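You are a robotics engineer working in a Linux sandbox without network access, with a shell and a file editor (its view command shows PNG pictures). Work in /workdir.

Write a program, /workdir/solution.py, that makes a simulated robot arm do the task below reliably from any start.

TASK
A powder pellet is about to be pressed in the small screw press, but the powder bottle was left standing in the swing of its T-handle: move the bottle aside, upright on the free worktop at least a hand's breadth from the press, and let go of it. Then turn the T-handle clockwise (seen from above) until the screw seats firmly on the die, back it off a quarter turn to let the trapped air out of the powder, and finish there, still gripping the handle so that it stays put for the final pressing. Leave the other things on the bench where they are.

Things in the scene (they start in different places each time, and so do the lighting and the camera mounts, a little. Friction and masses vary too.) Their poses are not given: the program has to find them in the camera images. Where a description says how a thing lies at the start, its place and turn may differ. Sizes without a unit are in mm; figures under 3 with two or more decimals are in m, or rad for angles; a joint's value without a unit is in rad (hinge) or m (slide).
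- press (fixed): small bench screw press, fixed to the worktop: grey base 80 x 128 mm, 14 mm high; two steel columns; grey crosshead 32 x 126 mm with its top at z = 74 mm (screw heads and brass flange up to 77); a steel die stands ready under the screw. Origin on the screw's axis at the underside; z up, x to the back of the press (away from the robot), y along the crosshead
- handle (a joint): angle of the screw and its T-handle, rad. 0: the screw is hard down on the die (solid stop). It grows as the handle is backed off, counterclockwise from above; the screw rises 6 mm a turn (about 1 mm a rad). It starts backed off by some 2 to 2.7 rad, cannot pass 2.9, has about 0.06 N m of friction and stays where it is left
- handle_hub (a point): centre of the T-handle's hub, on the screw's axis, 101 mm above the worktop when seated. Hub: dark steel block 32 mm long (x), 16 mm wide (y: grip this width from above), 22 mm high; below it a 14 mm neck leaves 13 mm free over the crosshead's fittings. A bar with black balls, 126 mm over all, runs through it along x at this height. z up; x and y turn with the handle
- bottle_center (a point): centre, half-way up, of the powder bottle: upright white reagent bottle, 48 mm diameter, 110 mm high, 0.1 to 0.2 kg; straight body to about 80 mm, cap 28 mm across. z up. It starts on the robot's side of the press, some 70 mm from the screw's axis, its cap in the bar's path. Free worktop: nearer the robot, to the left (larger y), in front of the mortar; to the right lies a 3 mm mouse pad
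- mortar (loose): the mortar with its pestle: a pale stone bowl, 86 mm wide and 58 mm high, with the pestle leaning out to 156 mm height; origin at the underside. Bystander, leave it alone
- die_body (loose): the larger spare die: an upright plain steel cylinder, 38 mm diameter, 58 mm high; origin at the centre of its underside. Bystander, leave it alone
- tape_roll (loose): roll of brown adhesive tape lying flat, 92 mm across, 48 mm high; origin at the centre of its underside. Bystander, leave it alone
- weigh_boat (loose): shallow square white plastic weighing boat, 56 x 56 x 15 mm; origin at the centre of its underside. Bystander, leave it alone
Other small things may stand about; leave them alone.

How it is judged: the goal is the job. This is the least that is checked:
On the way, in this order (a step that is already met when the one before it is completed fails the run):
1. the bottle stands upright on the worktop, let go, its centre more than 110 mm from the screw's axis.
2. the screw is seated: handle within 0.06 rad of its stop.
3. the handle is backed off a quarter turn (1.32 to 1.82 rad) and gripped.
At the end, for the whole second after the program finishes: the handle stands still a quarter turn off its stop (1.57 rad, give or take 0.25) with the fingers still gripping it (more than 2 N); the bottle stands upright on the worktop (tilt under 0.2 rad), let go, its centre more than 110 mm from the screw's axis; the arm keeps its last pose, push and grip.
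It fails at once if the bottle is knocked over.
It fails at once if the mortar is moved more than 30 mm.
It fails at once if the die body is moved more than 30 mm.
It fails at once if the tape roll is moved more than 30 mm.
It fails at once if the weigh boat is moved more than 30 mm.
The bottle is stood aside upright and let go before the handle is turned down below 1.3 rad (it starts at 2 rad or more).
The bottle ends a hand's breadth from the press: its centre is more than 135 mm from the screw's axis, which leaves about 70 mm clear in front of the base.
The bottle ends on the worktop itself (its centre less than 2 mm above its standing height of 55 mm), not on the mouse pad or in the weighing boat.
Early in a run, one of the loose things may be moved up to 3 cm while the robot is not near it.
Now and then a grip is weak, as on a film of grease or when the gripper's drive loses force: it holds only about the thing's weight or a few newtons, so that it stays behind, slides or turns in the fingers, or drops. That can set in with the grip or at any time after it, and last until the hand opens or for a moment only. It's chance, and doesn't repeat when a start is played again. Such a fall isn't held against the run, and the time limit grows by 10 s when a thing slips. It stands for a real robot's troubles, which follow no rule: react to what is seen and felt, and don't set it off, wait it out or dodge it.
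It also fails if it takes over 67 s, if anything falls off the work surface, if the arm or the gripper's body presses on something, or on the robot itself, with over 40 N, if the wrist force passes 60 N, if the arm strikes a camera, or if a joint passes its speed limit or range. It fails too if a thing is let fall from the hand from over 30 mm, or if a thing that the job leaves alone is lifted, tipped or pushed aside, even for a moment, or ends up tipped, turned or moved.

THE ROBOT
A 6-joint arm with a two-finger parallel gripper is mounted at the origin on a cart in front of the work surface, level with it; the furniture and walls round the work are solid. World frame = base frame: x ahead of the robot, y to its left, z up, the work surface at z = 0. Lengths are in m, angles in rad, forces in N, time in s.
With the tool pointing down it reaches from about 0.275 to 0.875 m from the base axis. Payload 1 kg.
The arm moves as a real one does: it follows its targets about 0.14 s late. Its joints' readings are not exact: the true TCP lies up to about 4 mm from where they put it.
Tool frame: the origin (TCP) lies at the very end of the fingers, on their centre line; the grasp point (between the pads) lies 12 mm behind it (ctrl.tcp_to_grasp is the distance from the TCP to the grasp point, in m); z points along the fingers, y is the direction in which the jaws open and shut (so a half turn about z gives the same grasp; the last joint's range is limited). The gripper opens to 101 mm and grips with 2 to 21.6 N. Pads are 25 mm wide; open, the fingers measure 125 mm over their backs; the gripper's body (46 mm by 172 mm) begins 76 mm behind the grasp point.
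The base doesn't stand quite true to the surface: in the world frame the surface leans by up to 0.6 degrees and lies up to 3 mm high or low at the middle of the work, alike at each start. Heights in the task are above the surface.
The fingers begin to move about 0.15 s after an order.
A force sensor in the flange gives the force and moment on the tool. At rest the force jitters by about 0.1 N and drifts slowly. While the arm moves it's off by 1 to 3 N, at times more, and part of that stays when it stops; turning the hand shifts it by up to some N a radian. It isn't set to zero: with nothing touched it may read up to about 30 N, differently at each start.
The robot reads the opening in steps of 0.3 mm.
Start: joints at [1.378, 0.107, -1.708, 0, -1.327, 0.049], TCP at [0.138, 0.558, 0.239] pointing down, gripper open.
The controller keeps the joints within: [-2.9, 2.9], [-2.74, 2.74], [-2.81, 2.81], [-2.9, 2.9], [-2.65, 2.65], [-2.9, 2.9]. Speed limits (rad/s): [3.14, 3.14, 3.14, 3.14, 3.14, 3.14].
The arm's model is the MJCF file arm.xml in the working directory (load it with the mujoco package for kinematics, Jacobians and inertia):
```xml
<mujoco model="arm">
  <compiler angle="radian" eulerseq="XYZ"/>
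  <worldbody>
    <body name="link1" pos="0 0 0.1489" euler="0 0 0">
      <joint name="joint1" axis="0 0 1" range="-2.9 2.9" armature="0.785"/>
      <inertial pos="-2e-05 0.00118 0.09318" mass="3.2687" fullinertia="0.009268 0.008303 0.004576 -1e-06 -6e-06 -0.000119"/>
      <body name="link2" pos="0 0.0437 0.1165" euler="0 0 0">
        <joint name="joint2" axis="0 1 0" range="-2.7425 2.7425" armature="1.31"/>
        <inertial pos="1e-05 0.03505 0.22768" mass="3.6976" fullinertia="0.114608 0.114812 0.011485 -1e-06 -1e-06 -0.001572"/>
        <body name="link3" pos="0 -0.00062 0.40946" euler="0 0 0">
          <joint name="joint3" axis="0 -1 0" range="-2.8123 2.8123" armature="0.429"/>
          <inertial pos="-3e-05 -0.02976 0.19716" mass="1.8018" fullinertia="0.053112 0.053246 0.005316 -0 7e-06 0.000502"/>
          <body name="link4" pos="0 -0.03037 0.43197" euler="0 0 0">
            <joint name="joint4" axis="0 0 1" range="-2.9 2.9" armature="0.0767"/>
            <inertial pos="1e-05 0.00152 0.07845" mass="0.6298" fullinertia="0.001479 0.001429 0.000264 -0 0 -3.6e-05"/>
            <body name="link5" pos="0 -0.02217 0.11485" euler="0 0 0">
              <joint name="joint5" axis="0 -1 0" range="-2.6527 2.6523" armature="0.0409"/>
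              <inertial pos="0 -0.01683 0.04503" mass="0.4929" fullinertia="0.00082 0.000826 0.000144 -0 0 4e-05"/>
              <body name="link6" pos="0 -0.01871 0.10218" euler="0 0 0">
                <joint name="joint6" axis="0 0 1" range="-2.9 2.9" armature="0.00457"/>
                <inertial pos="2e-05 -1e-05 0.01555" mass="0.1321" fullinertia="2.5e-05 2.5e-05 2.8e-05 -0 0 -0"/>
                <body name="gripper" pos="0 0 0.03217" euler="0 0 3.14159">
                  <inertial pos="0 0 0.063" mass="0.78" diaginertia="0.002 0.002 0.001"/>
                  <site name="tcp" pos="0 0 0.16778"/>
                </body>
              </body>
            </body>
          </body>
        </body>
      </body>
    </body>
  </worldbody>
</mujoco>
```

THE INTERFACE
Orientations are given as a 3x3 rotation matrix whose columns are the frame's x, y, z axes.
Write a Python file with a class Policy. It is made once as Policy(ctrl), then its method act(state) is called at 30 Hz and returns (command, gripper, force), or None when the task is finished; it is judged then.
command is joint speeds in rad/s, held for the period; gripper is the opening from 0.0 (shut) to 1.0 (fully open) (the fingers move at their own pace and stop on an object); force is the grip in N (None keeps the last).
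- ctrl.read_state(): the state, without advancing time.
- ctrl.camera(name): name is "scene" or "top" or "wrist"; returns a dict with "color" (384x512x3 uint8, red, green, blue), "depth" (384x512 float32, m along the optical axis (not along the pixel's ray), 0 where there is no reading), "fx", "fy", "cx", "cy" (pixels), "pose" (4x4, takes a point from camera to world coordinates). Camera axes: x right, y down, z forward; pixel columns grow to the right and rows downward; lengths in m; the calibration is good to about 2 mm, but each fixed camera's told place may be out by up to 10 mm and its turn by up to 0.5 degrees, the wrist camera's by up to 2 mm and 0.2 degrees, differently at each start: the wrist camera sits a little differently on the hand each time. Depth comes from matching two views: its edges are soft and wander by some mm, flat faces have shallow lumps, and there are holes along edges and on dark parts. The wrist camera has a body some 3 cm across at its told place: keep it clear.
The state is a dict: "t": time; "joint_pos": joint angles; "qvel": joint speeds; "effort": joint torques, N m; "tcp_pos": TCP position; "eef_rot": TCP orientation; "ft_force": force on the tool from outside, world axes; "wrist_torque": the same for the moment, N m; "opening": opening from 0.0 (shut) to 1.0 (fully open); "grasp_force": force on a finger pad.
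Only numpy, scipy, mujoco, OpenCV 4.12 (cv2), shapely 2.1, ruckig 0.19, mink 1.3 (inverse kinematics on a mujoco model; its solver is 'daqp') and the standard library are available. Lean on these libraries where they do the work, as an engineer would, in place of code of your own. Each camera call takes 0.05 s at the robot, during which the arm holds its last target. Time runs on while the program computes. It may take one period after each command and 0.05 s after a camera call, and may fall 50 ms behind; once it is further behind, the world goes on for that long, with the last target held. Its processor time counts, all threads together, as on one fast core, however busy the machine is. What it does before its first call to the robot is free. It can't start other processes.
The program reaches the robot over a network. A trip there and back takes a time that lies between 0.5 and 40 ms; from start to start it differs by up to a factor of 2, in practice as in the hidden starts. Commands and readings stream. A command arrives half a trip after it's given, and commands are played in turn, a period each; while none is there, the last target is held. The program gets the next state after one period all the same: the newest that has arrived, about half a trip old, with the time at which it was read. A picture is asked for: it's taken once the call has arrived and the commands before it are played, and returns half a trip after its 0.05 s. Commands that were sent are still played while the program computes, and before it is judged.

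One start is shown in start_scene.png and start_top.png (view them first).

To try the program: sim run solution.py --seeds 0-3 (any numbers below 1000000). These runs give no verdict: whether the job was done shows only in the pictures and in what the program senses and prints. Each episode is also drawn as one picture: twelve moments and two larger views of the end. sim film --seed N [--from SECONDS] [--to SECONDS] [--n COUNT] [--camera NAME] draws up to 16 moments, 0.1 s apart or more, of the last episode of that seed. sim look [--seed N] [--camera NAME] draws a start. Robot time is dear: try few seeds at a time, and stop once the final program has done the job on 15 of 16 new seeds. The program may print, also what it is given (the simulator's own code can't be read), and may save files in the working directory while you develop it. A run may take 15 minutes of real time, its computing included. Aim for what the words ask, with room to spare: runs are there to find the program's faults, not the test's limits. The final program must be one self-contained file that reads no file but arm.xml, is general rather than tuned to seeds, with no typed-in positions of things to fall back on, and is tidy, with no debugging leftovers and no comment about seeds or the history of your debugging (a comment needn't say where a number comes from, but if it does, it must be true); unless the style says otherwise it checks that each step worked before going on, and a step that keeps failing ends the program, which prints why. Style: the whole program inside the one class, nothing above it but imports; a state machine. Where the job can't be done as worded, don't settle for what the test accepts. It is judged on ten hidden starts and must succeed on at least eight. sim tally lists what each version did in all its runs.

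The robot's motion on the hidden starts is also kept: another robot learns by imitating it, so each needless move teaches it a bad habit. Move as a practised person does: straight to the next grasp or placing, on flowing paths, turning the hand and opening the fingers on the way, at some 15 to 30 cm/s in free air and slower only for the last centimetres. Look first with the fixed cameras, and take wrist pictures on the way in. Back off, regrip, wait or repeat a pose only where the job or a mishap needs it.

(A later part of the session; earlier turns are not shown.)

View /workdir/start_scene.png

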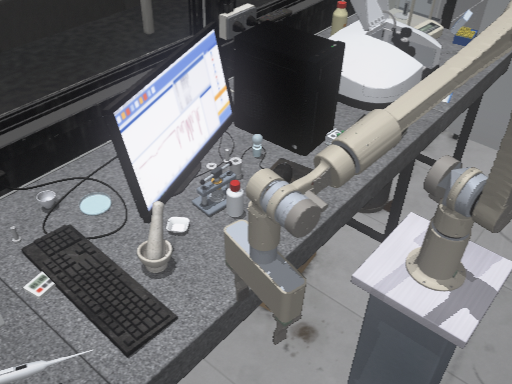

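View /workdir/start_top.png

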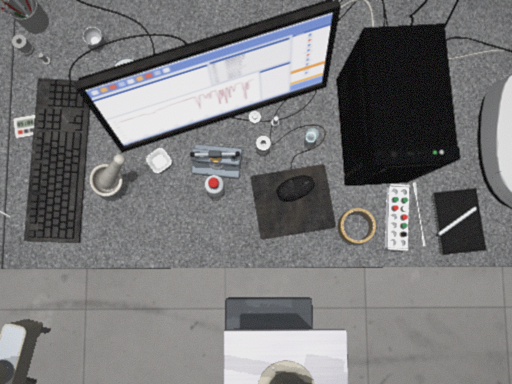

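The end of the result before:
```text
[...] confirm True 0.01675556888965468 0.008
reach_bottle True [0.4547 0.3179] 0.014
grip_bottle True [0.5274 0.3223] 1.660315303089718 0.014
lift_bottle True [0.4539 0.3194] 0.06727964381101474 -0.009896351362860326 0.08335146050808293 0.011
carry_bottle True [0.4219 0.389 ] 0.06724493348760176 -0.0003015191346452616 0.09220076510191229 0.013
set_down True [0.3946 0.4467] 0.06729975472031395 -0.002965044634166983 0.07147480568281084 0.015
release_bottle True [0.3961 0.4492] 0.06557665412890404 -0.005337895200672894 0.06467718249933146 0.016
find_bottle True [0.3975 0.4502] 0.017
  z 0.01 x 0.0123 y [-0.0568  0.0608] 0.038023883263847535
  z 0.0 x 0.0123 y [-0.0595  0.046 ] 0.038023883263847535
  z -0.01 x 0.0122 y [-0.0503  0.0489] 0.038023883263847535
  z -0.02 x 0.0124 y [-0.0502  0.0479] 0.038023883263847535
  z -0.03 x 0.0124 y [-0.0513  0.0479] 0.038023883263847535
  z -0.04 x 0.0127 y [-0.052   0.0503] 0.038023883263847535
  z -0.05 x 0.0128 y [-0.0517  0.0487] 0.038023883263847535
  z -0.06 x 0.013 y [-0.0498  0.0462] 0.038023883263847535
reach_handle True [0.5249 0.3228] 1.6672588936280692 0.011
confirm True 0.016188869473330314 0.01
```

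```bash
cd /workdir; PYTHONPATH=dev python - <<'E'
from ed import *
R('''            if not over:
                self.aim_height(hold)''','''            else:
                self.aim_height(hold)''')
W()
E
sim run dev/logged.py --seeds 23,19,14,40
```

```text
seed 23: ran (15.21 s)
  peaks (forces smoothed over 0.04 s; joint_speed as a share of its limit): {'wrist_N': 6.64, 'joint_speed': 0.75}
  printed:
       hub False [0. 0.] 1.673;   load True 67.2->66.4 tilt -0.01;   load True 66.4->66.2 tilt -0.01;   load True 66.2->65.5 tilt -0.01;   hub False [0. 0.] 1.673;   hub True [-3.4  6.5] 1.712;   bar-hand True 0.001
    Done: bottle 178 mm from the screw, screw seated after 2.47 rad, backed off 1.57 rad
    log_5625 hub [0.563 0.326] lean 0.2 give [ 1.7 -0.5 -0.9] byaw 0.31 spot [0.406 0.412] maxT 0.78 reach_bottle@0.1 grip_bottle@2.6 lift_bottle@3.1 carry_bottle@3.6 set_down@4.7 release_bottle@5.2 reach_handle@5.5 grip_handle@7.9 seat_screw@8.4 back_off@11.9 confirm@13.6 end@13.9
seed 19: ran (14.14 s)
  peaks (forces smoothed over 0.04 s; joint_speed as a share of its limit): {'wrist_N': 5.57, 'joint_speed': 0.45}
  printed:
       hub True [-5.3 -8.9] 1.242;   load True 66.8->67.0 tilt -0.01;   load True 67.0->67.0 tilt -0.01;   load True 67.0->65.5 tilt -0.01;   hub True [-0.5  0.4] 1.243;   bar-hand True 0.017
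    Done: bottle 181 mm from the screw, screw seated after 2.19 rad, backed off 1.58 rad
    log_4342 hub [0.434 0.377] lean 0.0 give [ 2.3 -1.9 -0.6] byaw 0.12 spot [0.383 0.201] maxT 0.84 reach_bottle@0.1 grip_bottle@2.1 lift_bottle@2.6 carry_bottle@3.1 set_down@4.7 release_bottle@5.2 reach_handle@5.5 grip_handle@7.5 seat_screw@8.0 back_off@10.8 confirm@12.5 end@12.8
seed 14: ran (18.09 s)
  peaks (forces smoothed over 0.04 s; joint_speed as a share of its limit): {'wrist_N': 5.98, 'joint_speed': 0.53}
  printed:
    0.1 s: the top camera does not show the bottle by the press; trying again
       hub False [0. 0.] 2.348;3.8 s: the bottle slipped; trying again
       load True 66.9->90.4 tilt -0.02;   load True 90.4->85.6 tilt -0.02;5.0 s: the bottle is not yet in its place; trying again
       hub False [0. 0.] 2.348;   load True 66.5->65.8 tilt -0.02;   load True 65.8->65.9 tilt -0.02;   load True 65.9->63.6 tilt -0.02;   hub True [  3.7 -10.5] 2.326;   bar-hand True 0.007
    Done: bottle 171 mm from the screw, screw seated after 2.30 rad, backed off 1.56 rad
    log_4280 hub [0.428 0.328] lean 0.0 give [ 1.3  0.2 -0.7] byaw -0.36 spot [0.38  0.162] maxT 0.81 survey@0.1 reach_bottle@0.1 grip_bottle@2.9 lift_bottle@3.4 set_down@3.8 release_bottle@4.7 regrip_bottle@5.0 grip_bottle@5.5 lift_bottle@6.0 carry_bottle@6.5 set_down@7.7 release_bottle@8.1 reach_handle@8.4 grip_handle@11.3 seat_screw@11.8 back_off@14.8 confirm@16.5 end@16.8
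seed 40: ran (15.93 s)
  peaks (forces smoothed over 0.04 s; joint_speed as a share of its limit): {'wrist_N': 3.82, 'joint_speed': 0.71}
  printed:
       hub False [0. 0.] 1.074;   load True 66.8->66.3 tilt -0.01;   load True 66.3->66.3 tilt -0.01;   load True 66.3->63.3 tilt -0.01;   hub False [0. 0.] 1.074;   hub True [ 8.7 12.3] 1.105;   bar-hand True 0.055
    Done: bottle 186 mm from the screw, screw seated after 2.42 rad, backed off 1.62 rad
    log_5156 hub [0.516 0.266] lean 0.0 give [ 2.2 -2.3 -0.8] byaw -0.18 spot [0.423 0.426] maxT 0.85 reach_bottle@0.1 grip_bottle@2.9 lift_bottle@3.4 carry_bottle@3.9 set_down@5.1 release_bottle@5.7 reach_handle@6.0 grip_handle@8.7 seat_screw@9.2 back_off@12.6 confirm@14.3 end@14.6
seed 14 drawn, picture: /workdir/pics/film_21_14.png
seed 19 drawn, picture: /workdir/pics/film_21_19.png
seed 23 drawn, picture: /workdir/pics/film_21_23.png
seed 40 drawn, picture: /workdir/pics/film_21_40.png
4 run
```

```bash
cd /workdir; cat > dev/w2.py <<'E'
import sys; sys.path.insert(0,'dev')
from v import *
ims=[]
for f in sys.argv[1:]:
  for s,n,p in pickle.load(open(f'dev/log_{f}.pkl','rb'))[1]:
    if n not in('reach_bottle','grip_bottle','reach_handle','confirm'): continue
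    im=np.vstack([p['color'][...,::-1],hmap(p,.16)]).copy(); cv2.putText(im,f"{f} {n} {s['t']:.1f}",(5,25),0,.8,(0,255,255),2); ims.append(cv2.resize(im,None,fx=.7,fy=.7))
while len(ims)%5: ims.append(ims[0]*0)
cv2.imwrite('dev/a.png',np.vstack([np.hstack(ims[i:i+5]) for i in range(0,len(ims),5)]))
E
python dev/w2.py 5625 4280 5156; python dev/l.py log_4280 3.2 5.6 2;  python dev/l.py log_5156 4.9 9.4 2
```

View /workdir/dev/a.png

View /workdir/pics/film_21_23.png

```text
3.23 grip_bottl [379.2 280.3  61.4] yaw -0.358 c -0.358 F [-0.2  0.7  0.2] tz -0.121 e 0.02 o 54.0 g 0.0 [0.0 0.0 0.0] 0
3.29 grip_bottl [378.9 279.9  61.3] yaw -0.358 c -0.358 F [-0.4  0.5  0.6] tz -0.118 e 0.01 o 47.7 g 16.0 [0.0 0.0 0.0] 2
3.36 grip_bottl [378.9 280.0  61.3] yaw -0.358 c -0.358 F [-0.4  0.4  0.9] tz -0.116 e 0.02 o 47.7 g 16.0 [0.0 0.0 0.0] 0
3.42 lift_bottl [378.9 280.0  61.3] yaw -0.358 c -0.358 F [-0.5  0.1  1.1] tz -0.112 e 0.02 o 47.7 g 16.0 [0.0 0.0 0.0] 0
3.49 lift_bottl [378.9 280.1  61.0] yaw -0.358 c -0.358 F [-0.2 -0.1  0.5] tz -0.117 e 0.01 o 48.0 g 5.7 [0.0 0.0 0.0] 0
3.56 lift_bottl [378.6 280.1  60.8] yaw -0.358 c -0.358 F [-0.4  0.3  0.1] tz -0.120 e 0.00 o 48.0 g 5.2 [0.0 0.0 0.0] 2
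3.62 lift_bottl [378.2 279.9  61.1] yaw -0.358 c -0.358 F [-0.1  0.8 -0.9] tz -0.116 e 0.01 o 48.0 g 5.2 [0.0 0.0 0.0] 0
3.69 lift_bottl [376.7 278.8  63.4] yaw -0.358 c -0.358 F [-0.3  1.2 -1.7] tz -0.125 e 0.01 o 48.0 g 5.2 [0.0 0.0 0.0] 1
3.76 lift_bottl [376.3 278.5  68.3] yaw -0.358 c -0.358 F [-0.2  0.3 -1.1] tz -0.114 e -0.00 o 48.0 g 5.2 [0.0 0.0 0.0] 1
3.83 set_down   [377.1 279.0  75.2] yaw -0.358 c -0.358 F [ 0.4 -0.1 -1.0] tz -0.121 e 0.01 o 48.0 g 5.2 [0.0 0.0 0.0] 1
3.89 set_down   [378.3 280.1  81.4] yaw -0.358 c -0.358 F [-0.4  0.8 -0.2] tz -0.113 e -0.00 o 48.0 g 5.2 [0.0 0.0 0.0] 1
3.96 set_down   [379.0 280.6  85.2] yaw -0.358 c -0.358 F [ 0.0  0.4 -0.0] tz -0.129 e 0.02 o 48.0 g 5.2 [0.0 0.0 0.0] 42
4.08 set_down   [378.7 280.5  86.4] yaw -0.358 c -0.358 F [-0.2  0.6 -0.5] tz -0.113 e -0.02 o 48.0 g 5.2 [0.0 0.0 0.0] 0
4.15 set_down   [378.7 280.4  86.5] yaw -0.358 c -0.358 F [-0.2  0.9 -0.2] tz -0.121 e -0.01 o 48.0 g 5.2 [0.0 0.0 0.0] 0
4.22 set_down   [378.7 280.4  86.5] yaw -0.358 c -0.358 F [ 0.1  0.6 -0.2] tz -0.121 e -0.01 o 48.0 g 5.2 [0.0 0.0 0.0] 1
4.28 set_down   [378.9 280.5  86.4] yaw -0.358 c -0.358 F [-0.3  0.6  0.5] tz -0.115 e -0.03 o 48.0 g 5.2 [0.0 0.0 0.0] 1
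4.35 set_down   [379.1 280.6  85.8] yaw -0.358 c -0.358 F [-0.1  0.9  0.4] tz -0.117 e -0.01 o 48.0 g 5.2 [0.0 0.0 0.0] 3
4.42 set_down   [379.1 280.6  85.0] yaw -0.358 c -0.358 F [-0.2  0.7  0.4] tz -0.124 e -0.01 o 48.0 g 5.2 [0.0 0.0 0.0] 0
4.48 set_down   [379.2 280.7  84.2] yaw -0.358 c -0.358 F [-0.3  0.4  0.6] tz -0.125 e -0.01 o 48.0 g 5.2 [0.0 0.0 0.0] 1
4.55 set_down   [379.2 280.6  83.2] yaw -0.358 c -0.358 F [-0.1  0.6  0.6] tz -0.122 e -0.02 o 48.0 g 5.2 [0.0 0.0 0.0] 0
4.62 set_down   [379.0 280.5  82.1] yaw -0.358 c -0.358 F [-0.4  0.5  0.6] tz -0.125 e -0.02 o 48.0 g 5.2 [0.0 0.0 0.0] 0
4.68 release_bo [378.9 280.5  81.2] yaw -0.358 c -0.358 F [-0.2  0.6  0.7] tz -0.122 e -0.04 o 48.0 g 5.2 [0.0 0.0 0.0] 2
4.75 release_bo [378.8 280.4  80.5] yaw -0.358 c -0.358 F [-0.1  0.8  0.8] tz -0.123 e -0.01 o 48.0 g 5.2 [0.0 0.0 0.0] 3
4.82 release_bo [378.7 280.4  80.4] yaw -0.358 c -0.358 F [0.0 0.9 0.0] tz -0.127 e -0.04 o 48.3 g 0.2 [0.0 0.0 0.0] 0
4.88 release_bo [378.3 280.0  80.3] yaw -0.358 c -0.358 F [-0.1  0.8 -0.1] tz -0.124 e -0.02 o 53.7 g 0.0 [0.0 0.0 0.0] 0
4.95 regrip_bot [377.9 279.7  80.6] yaw -0.358 c -0.358 F [-0.3  0.6 -0.1] tz -0.132 e -0.01 o 62.5 g 0.0 [0.0 0.0 0.0] 44
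5.08 regrip_bot [378.2 279.9  81.2] yaw -0.358 c -0.358 F [0.0 0.5 0.2] tz -0.120 e -0.04 o 71.2 g 0.0 [0.0 0.0 0.0] 0
5.15 regrip_bot [378.0 279.8  81.1] yaw -0.357 c -0.358 F [-0.2  0.7  0.1] tz -0.118 e -0.02 o 71.8 g 0.0 [0.0 0.0 0.0] 2
5.22 regrip_bot [378.4 279.9  81.0] yaw -0.357 c -0.358 F [-0.3  0.3  0.5] tz -0.122 e -0.04 o 71.8 g 0.0 [0.0 0.0 0.0] 1
5.28 regrip_bot [379.8 280.5  79.3] yaw -0.357 c -0.358 F [-0.2  0.9  0.5] tz -0.125 e -0.01 o 72.1 g 0.0 [0.0 0.0 0.0] 1
5.35 regrip_bot [380.3 280.6  75.4] yaw -0.357 c -0.358 F [-0.1  0.1  0.2] tz -0.123 e -0.04 o 72.1 g 0.0 [0.0 0.0 0.0] 1
5.42 regrip_bot [380.7 280.8  70.4] yaw -0.357 c -0.358 F [-0.3  0.2  0.1] tz -0.117 e -0.04 o 72.1 g 0.0 [0.0 0.0 0.0] 0
5.48 regrip_bot [380.4 280.4  65.4] yaw -0.358 c -0.358 F [-0.6  0.4 -0.2] tz -0.123 e -0.01 o 72.1 g 0.0 [0.0 0.0 0.0] 0
5.55 grip_bottl [379.7 279.8  61.8] yaw -0.358 c -0.358 F [-0.0  0.2 -0.5] tz -0.120 e -0.02 o 72.1 g 0.0 [0.0 0.0 0.0] 0
4.92 carry_bott [424.4 423.4  74.5] yaw -0.176 c -0.178 F [ 0.3 -0.2 -1.4] tz -0.032 e 0.03 o 47.7 g 16.0 [0.0 0.0 0.0] 0
4.99 carry_bott [422.8 424.9  67.9] yaw -0.177 c -0.178 F [ 0.6 -0.2 -1.5] tz -0.030 e 0.03 o 47.7 g 16.0 [0.0 0.0 0.0] 1
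5.06 set_down   [422.2 424.8  62.5] yaw -0.178 c -0.178 F [ 0.2 -0.0 -2.4] tz -0.039 e 0.01 o 47.7 g 16.0 [0.0 0.0 0.0] 0
5.18 set_down   [423.3 425.8  60.5] yaw -0.179 c -0.178 F [-0.2 -0.6 -1.4] tz -0.037 e 0.02 o 47.7 g 16.0 [0.0 0.0 0.0] 0
5.25 set_down   [423.8 426.4  61.0] yaw -0.179 c -0.178 F [ 0.4 -0.3 -1.2] tz -0.043 e 0.02 o 47.7 g 16.0 [0.0 0.0 0.0] 0
5.32 set_down   [423.8 426.2  60.7] yaw -0.179 c -0.178 F [ 0.1 -0.6 -1.4] tz -0.043 e 0.02 o 47.7 g 16.0 [0.0 0.0 0.0] 3
5.38 set_down   [423.6 426.2  60.1] yaw -0.179 c -0.178 F [ 0.1 -0.7 -1.1] tz -0.034 e 0.04 o 47.7 g 16.0 [0.0 0.0 0.0] 0
5.45 set_down   [423.8 426.5  59.7] yaw -0.179 c -0.178 F [ 0.1 -0.2 -1.2] tz -0.033 e 0.01 o 47.7 g 16.0 [0.0 0.0 0.0] 1
5.52 set_down   [423.8 426.6  58.9] yaw -0.179 c -0.178 F [ 0.4 -0.3 -1.5] tz -0.037 e 0.02 o 47.7 g 16.0 [0.0 0.0 0.0] 0
5.58 set_down   [423.5 426.4  57.8] yaw -0.178 c -0.178 F [ 0.5 -0.6 -1.5] tz -0.041 e 0.02 o 47.7 g 16.0 [0.0 0.0 0.0] 1
5.65 release_bo [423.7 426.7  57.8] yaw -0.178 c -0.178 F [ 0.0 -0.7  1.1] tz -0.042 e 0.02 o 47.7 g 16.0 [0.0 0.0 0.0] 0
5.72 release_bo [423.7 426.7  57.8] yaw -0.178 c -0.178 F [-0.6 -1.0  2.3] tz -0.059 e 0.00 o 47.7 g 16.0 [0.0 0.0 0.0] 0
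5.78 release_bo [424.0 427.0  57.7] yaw -0.178 c -0.178 F [-0.6 -1.1  4.0] tz -0.061 e -0.00 o 47.7 g 16.0 [0.0 0.0 0.0] 0
5.85 release_bo [425.0 428.1  57.0] yaw -0.178 c -0.178 F [1.0 0.9 0.2] tz -0.051 e 0.00 o 50.1 g 0.0 [0.0 0.0 0.0] 1
5.92 release_bo [423.2 426.5  55.1] yaw -0.178 c -0.178 F [ 0.6 -0.1 -0.6] tz -0.034 e -0.02 o 57.6 g 0.0 [0.0 0.0 0.0] 1
6.04 reach_hand [422.9 426.1  56.1] yaw -0.178 c -0.178 F [0.5 0.2 0.3] tz -0.039 e -0.00 o 70.3 g 0.0 [0.0 0.0 0.0] 0
6.11 reach_hand [422.7 425.9  57.0] yaw -0.178 c -0.178 F [ 0.5 -0.2  0.3] tz -0.043 e -0.03 o 71.5 g 0.0 [0.0 0.0 0.0] 0
6.17 reach_hand [422.3 425.5  56.6] yaw -0.178 c -0.178 F [ 0.6 -0.2 -0.5] tz -0.047 e -0.02 o 71.8 g 0.0 [0.0 0.0 0.0] 0
6.24 reach_hand [421.7 424.9  57.3] yaw -0.178 c -0.178 F [ 0.2 -0.1 -0.6] tz -0.044 e -0.03 o 72.1 g 0.0 [0.0 0.0 0.0] 0
6.31 reach_hand [421.6 424.7  60.4] yaw -0.178 c -0.178 F [ 0.5 -0.3 -1.2] tz -0.040 e -0.02 o 72.1 g 0.0 [0.0 0.0 0.0] 0
6.38 reach_hand [421.8 424.9  66.9] yaw -0.178 c -0.178 F [ 0.8 -0.6 -1.3] tz -0.035 e -0.04 o 72.1 g 0.0 [0.0 0.0 0.0] 2
6.44 reach_hand [422.1 425.3  76.5] yaw -0.178 c -0.178 F [ 1.2 -0.3 -0.8] tz -0.041 e -0.04 o 72.1 g 0.0 [0.0 0.0 0.0] 0
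6.51 reach_hand [422.7 425.9  88.8] yaw -0.178 c -0.178 F [ 0.9 -1.2 -0.9] tz -0.038 e -0.03 o 72.1 g 0.0 [0.0 0.0 0.0] 0
6.58 reach_hand [423.3 426.6 102.4] yaw -0.178 c -0.178 F [ 0.4  0.2 -0.2] tz -0.053 e -0.03 o 72.1 g 0.0 [0.0 0.0 0.0] 0
6.64 reach_hand [423.5 426.8 116.1] yaw -0.178 c -0.171 F [-0.1  0.1 -0.2] tz -0.043 e -0.03 o 72.1 g 0.0 [0.0 0.0 0.0] 0
6.71 reach_hand [423.5 426.9 129.1] yaw -0.177 c -0.147 F [ 0.2 -0.9  0.4] tz -0.042 e -0.02 o 72.1 g 0.0 [0.0 0.0 0.0] 0
6.78 reach_hand [423.7 427.0 140.9] yaw -0.170 c -0.100 F [ 0.3 -0.8  0.3] tz -0.037 e -0.03 o 72.1 g 0.0 [0.0 0.0 0.0] 2
6.84 reach_hand [424.7 425.4 150.3] yaw -0.150 c -0.031 F [-0.0 -0.3  0.8] tz -0.048 e -0.04 o 72.1 g 0.0 [0.0 0.0 0.0] 0
6.91 reach_hand [427.1 420.5 156.2] yaw -0.113 c 0.061 F [ 0.1 -0.2 -0.2] tz -0.045 e -0.05 o 69.7 g 0.0 [0.0 0.0 0.0] 0
6.97 reach_hand [431.2 413.1 159.6] yaw -0.055 c 0.171 F [-0.6  0.2  0.1] tz -0.049 e -0.04 o 62.2 g 0.0 [0.0 0.0 0.0] 1
7.04 reach_hand [436.5 402.4 161.2] yaw 0.024 c 0.288 F [ 0.2 -0.1  0.2] tz -0.062 e -0.03 o 53.1 g 0.0 [0.0 0.0 0.0] 0
7.11 reach_hand [443.1 388.4 161.2] yaw 0.121 c 0.406 F [0.3 0.6 0.6] tz -0.066 e -0.06 o 45.3 g 0.0 [0.0 0.0 0.0] 1
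7.17 reach_hand [450.3 372.7 161.0] yaw 0.229 c 0.524 F [-1.9 -0.8 -0.2] tz -0.059 e -0.03 o 42.9 g 0.0 [0.0 0.0 0.0] 0
7.24 reach_hand [458.2 356.8 161.0] yaw 0.343 c 0.642 F [-0.5 -0.1 -0.3] tz -0.068 e -0.05 o 42.2 g 0.0 [0.0 0.0 0.0] 0
7.31 reach_hand [466.3 340.7 161.2] yaw 0.459 c 0.758 F [-0.5  0.6  0.7] tz -0.067 e -0.01 o 41.9 g 0.0 [0.0 0.0 0.0] 0
7.38 reach_hand [474.3 324.5 161.3] yaw 0.576 c 0.864 F [0.4 0.4 0.5] tz -0.064 e -0.02 o 41.9 g 0.0 [0.0 0.0 0.0] 0
7.44 reach_hand [482.2 308.4 161.1] yaw 0.691 c 0.950 F [-0.0 -0.4  0.2] tz -0.054 e -0.02 o 41.9 g 0.0 [0.0 0.0 0.0] 0
7.51 reach_hand [490.1 293.3 160.3] yaw 0.798 c 1.012 F [ 0.5 -1.3 -0.0] tz -0.064 e -0.01 o 41.9 g 0.0 [0.0 0.0 0.0] 19
7.64 reach_hand [500.4 270.9 153.1] yaw 0.942 c 1.052 F [ 1.1 -1.5 -0.9] tz -0.066 e -0.02 o 41.9 g 0.0 [0.0 0.0 0.0] 3
7.71 reach_hand [502.3 267.4 149.3] yaw 0.989 c 1.070 F [-0.1  0.7  0.4] tz -0.055 e -0.02 o 41.9 g 0.0 [0.0 0.0 0.0] 2
7.78 reach_hand [507.1 262.5 143.4] yaw 1.027 c 1.074 F [0.7 0.0 1.2] tz -0.059 e -0.01 o 41.9 g 0.0 [0.0 0.0 0.0] 40
7.90 reach_hand [506.8 256.0 123.1] yaw 1.063 c 1.078 F [-0.2  0.0 -0.9] tz -0.059 e -0.02 o 41.9 g 0.0 [0.0 0.0 0.0] 1
7.97 reach_hand [506.8 255.0 116.4] yaw 1.070 c 1.085 F [-0.3 -1.0  0.5] tz -0.052 e -0.03 o 41.9 g 0.0 [0.0 0.0 0.0] 0
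8.03 reach_hand [509.7 257.0 110.9] yaw 1.076 c 1.092 F [0.7 0.2 0.2] tz -0.059 e -0.03 o 41.9 g 0.0 [0.0 0.0 0.0] 0
8.10 reach_hand [509.5 258.1 103.1] yaw 1.082 c 1.100 F [ 0.1 -0.9  0.1] tz -0.058 e -0.03 o 41.9 g 0.0 [0.0 0.0 0.0] 2
8.17 reach_hand [509.7 260.3  96.3] yaw 1.088 c 1.105 F [-0.2 -0.3 -1.3] tz -0.050 e -0.02 o 41.9 g 0.0 [0.0 0.0 0.0] 1
8.23 reach_hand [511.9 263.2  95.0] yaw 1.095 c 1.105 F [ 0.2 -0.0 -1.5] tz -0.060 e -0.03 o 41.9 g 0.0 [0.0 0.0 0.0] 1
8.30 reach_hand [514.7 265.5  98.2] yaw 1.101 c 1.105 F [ 0.3 -0.3 -0.3] tz -0.061 e -0.02 o 41.9 g 0.0 [0.0 0.0 0.0] 0
8.37 reach_hand [516.2 266.7 102.6] yaw 1.103 c 1.105 F [ 0.4 -0.3 -0.0] tz -0.061 e -0.02 o 41.9 g 0.0 [0.0 0.0 0.0] 1
8.43 reach_hand [516.4 266.9 105.8] yaw 1.104 c 1.105 F [-0.2  0.2 -0.5] tz -0.061 e -0.02 o 41.9 g 0.0 [0.0 0.0 0.0] 0
8.50 reach_hand [516.7 267.1 107.5] yaw 1.105 c 1.105 F [-0.0 -0.3 -0.2] tz -0.064 e -0.03 o 41.9 g 0.0 [0.0 0.0 0.0] 0
8.57 reach_hand [516.8 267.1 107.0] yaw 1.105 c 1.105 F [-0.2 -0.2 -0.3] tz -0.056 e -0.02 o 41.9 g 0.0 [0.0 0.0 0.0] 3
8.63 reach_hand [517.1 267.3 104.7] yaw 1.105 c 1.105 F [ 0.1 -0.5 -0.2] tz -0.063 e -0.04 o 41.9 g 0.0 [0.0 0.0 0.0] 0
8.70 reach_hand [516.9 267.2 101.2] yaw 1.105 c 1.105 F [ 0.6 -0.2  0.0] tz -0.047 e -0.03 o 41.9 g 0.0 [0.0 0.0 0.0] 0
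8.77 grip_handl [515.7 266.5  97.6] yaw 1.105 c 1.105 F [ 0.3  0.1 -0.1] tz -0.052 e -0.03 o 41.9 g 0.0 [0.0 0.0 0.0] 0
8.83 grip_handl [515.2 266.2  95.8] yaw 1.105 c 1.105 F [-0.1  0.0 -0.4] tz -0.065 e -0.03 o 41.9 g 0.0 [0.0 0.0 0.0] 1
8.90 grip_handl [515.7 266.5  96.0] yaw 1.105 c 1.105 F [ 0.1 -0.2  0.1] tz -0.058 e -0.02 o 41.9 g 0.0 [0.0 0.0 0.0] 1
8.97 grip_handl [516.1 266.7  96.4] yaw 1.105 c 1.105 F [ 0.2 -0.3  0.4] tz -0.050 e -0.02 o 36.2 g 0.0 [0.0 0.0 0.0] 0
9.03 grip_handl [515.8 266.6  96.0] yaw 1.105 c 1.105 F [ 0.2 -0.2 -0.2] tz -0.061 e -0.02 o 27.5 g 0.0 [0.0 0.0 0.0] 0
9.10 grip_handl [517.0 265.9  95.9] yaw 1.107 c 1.105 F [ 3.6 -2.6 -1.5] tz -0.062 e -0.01 o 18.4 g 0.9 [0.0 0.0 0.0] 0
9.17 grip_handl [517.4 265.6  95.9] yaw 1.105 c 1.105 F [ 2.0 -0.9 -1.0] tz -0.055 e -0.01 o 16.3 g 21.0 [0.0 0.0 0.0] 0
9.23 seat_screw [517.4 265.6  95.9] yaw 1.105 c 1.104 F [ 1.8 -1.0 -1.3] tz -0.064 e -0.01 o 16.3 g 21.0 [ 0.1 -0.1  0.0] 0
9.30 seat_screw [517.3 265.7  95.9] yaw 1.106 c 1.094 F [ 2.3 -2.0 -1.7] tz -0.065 e -0.02 o 16.3 g 21.0 [ 0.3 -0.2 -0.0] 2
9.37 seat_screw [517.4 265.6  95.9] yaw 1.104 c 1.056 F [ 1.6 -1.2 -0.9] tz -0.047 e 0.03 o 16.3 g 21.0 [ 0.5 -0.2 -0.0] 0
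```

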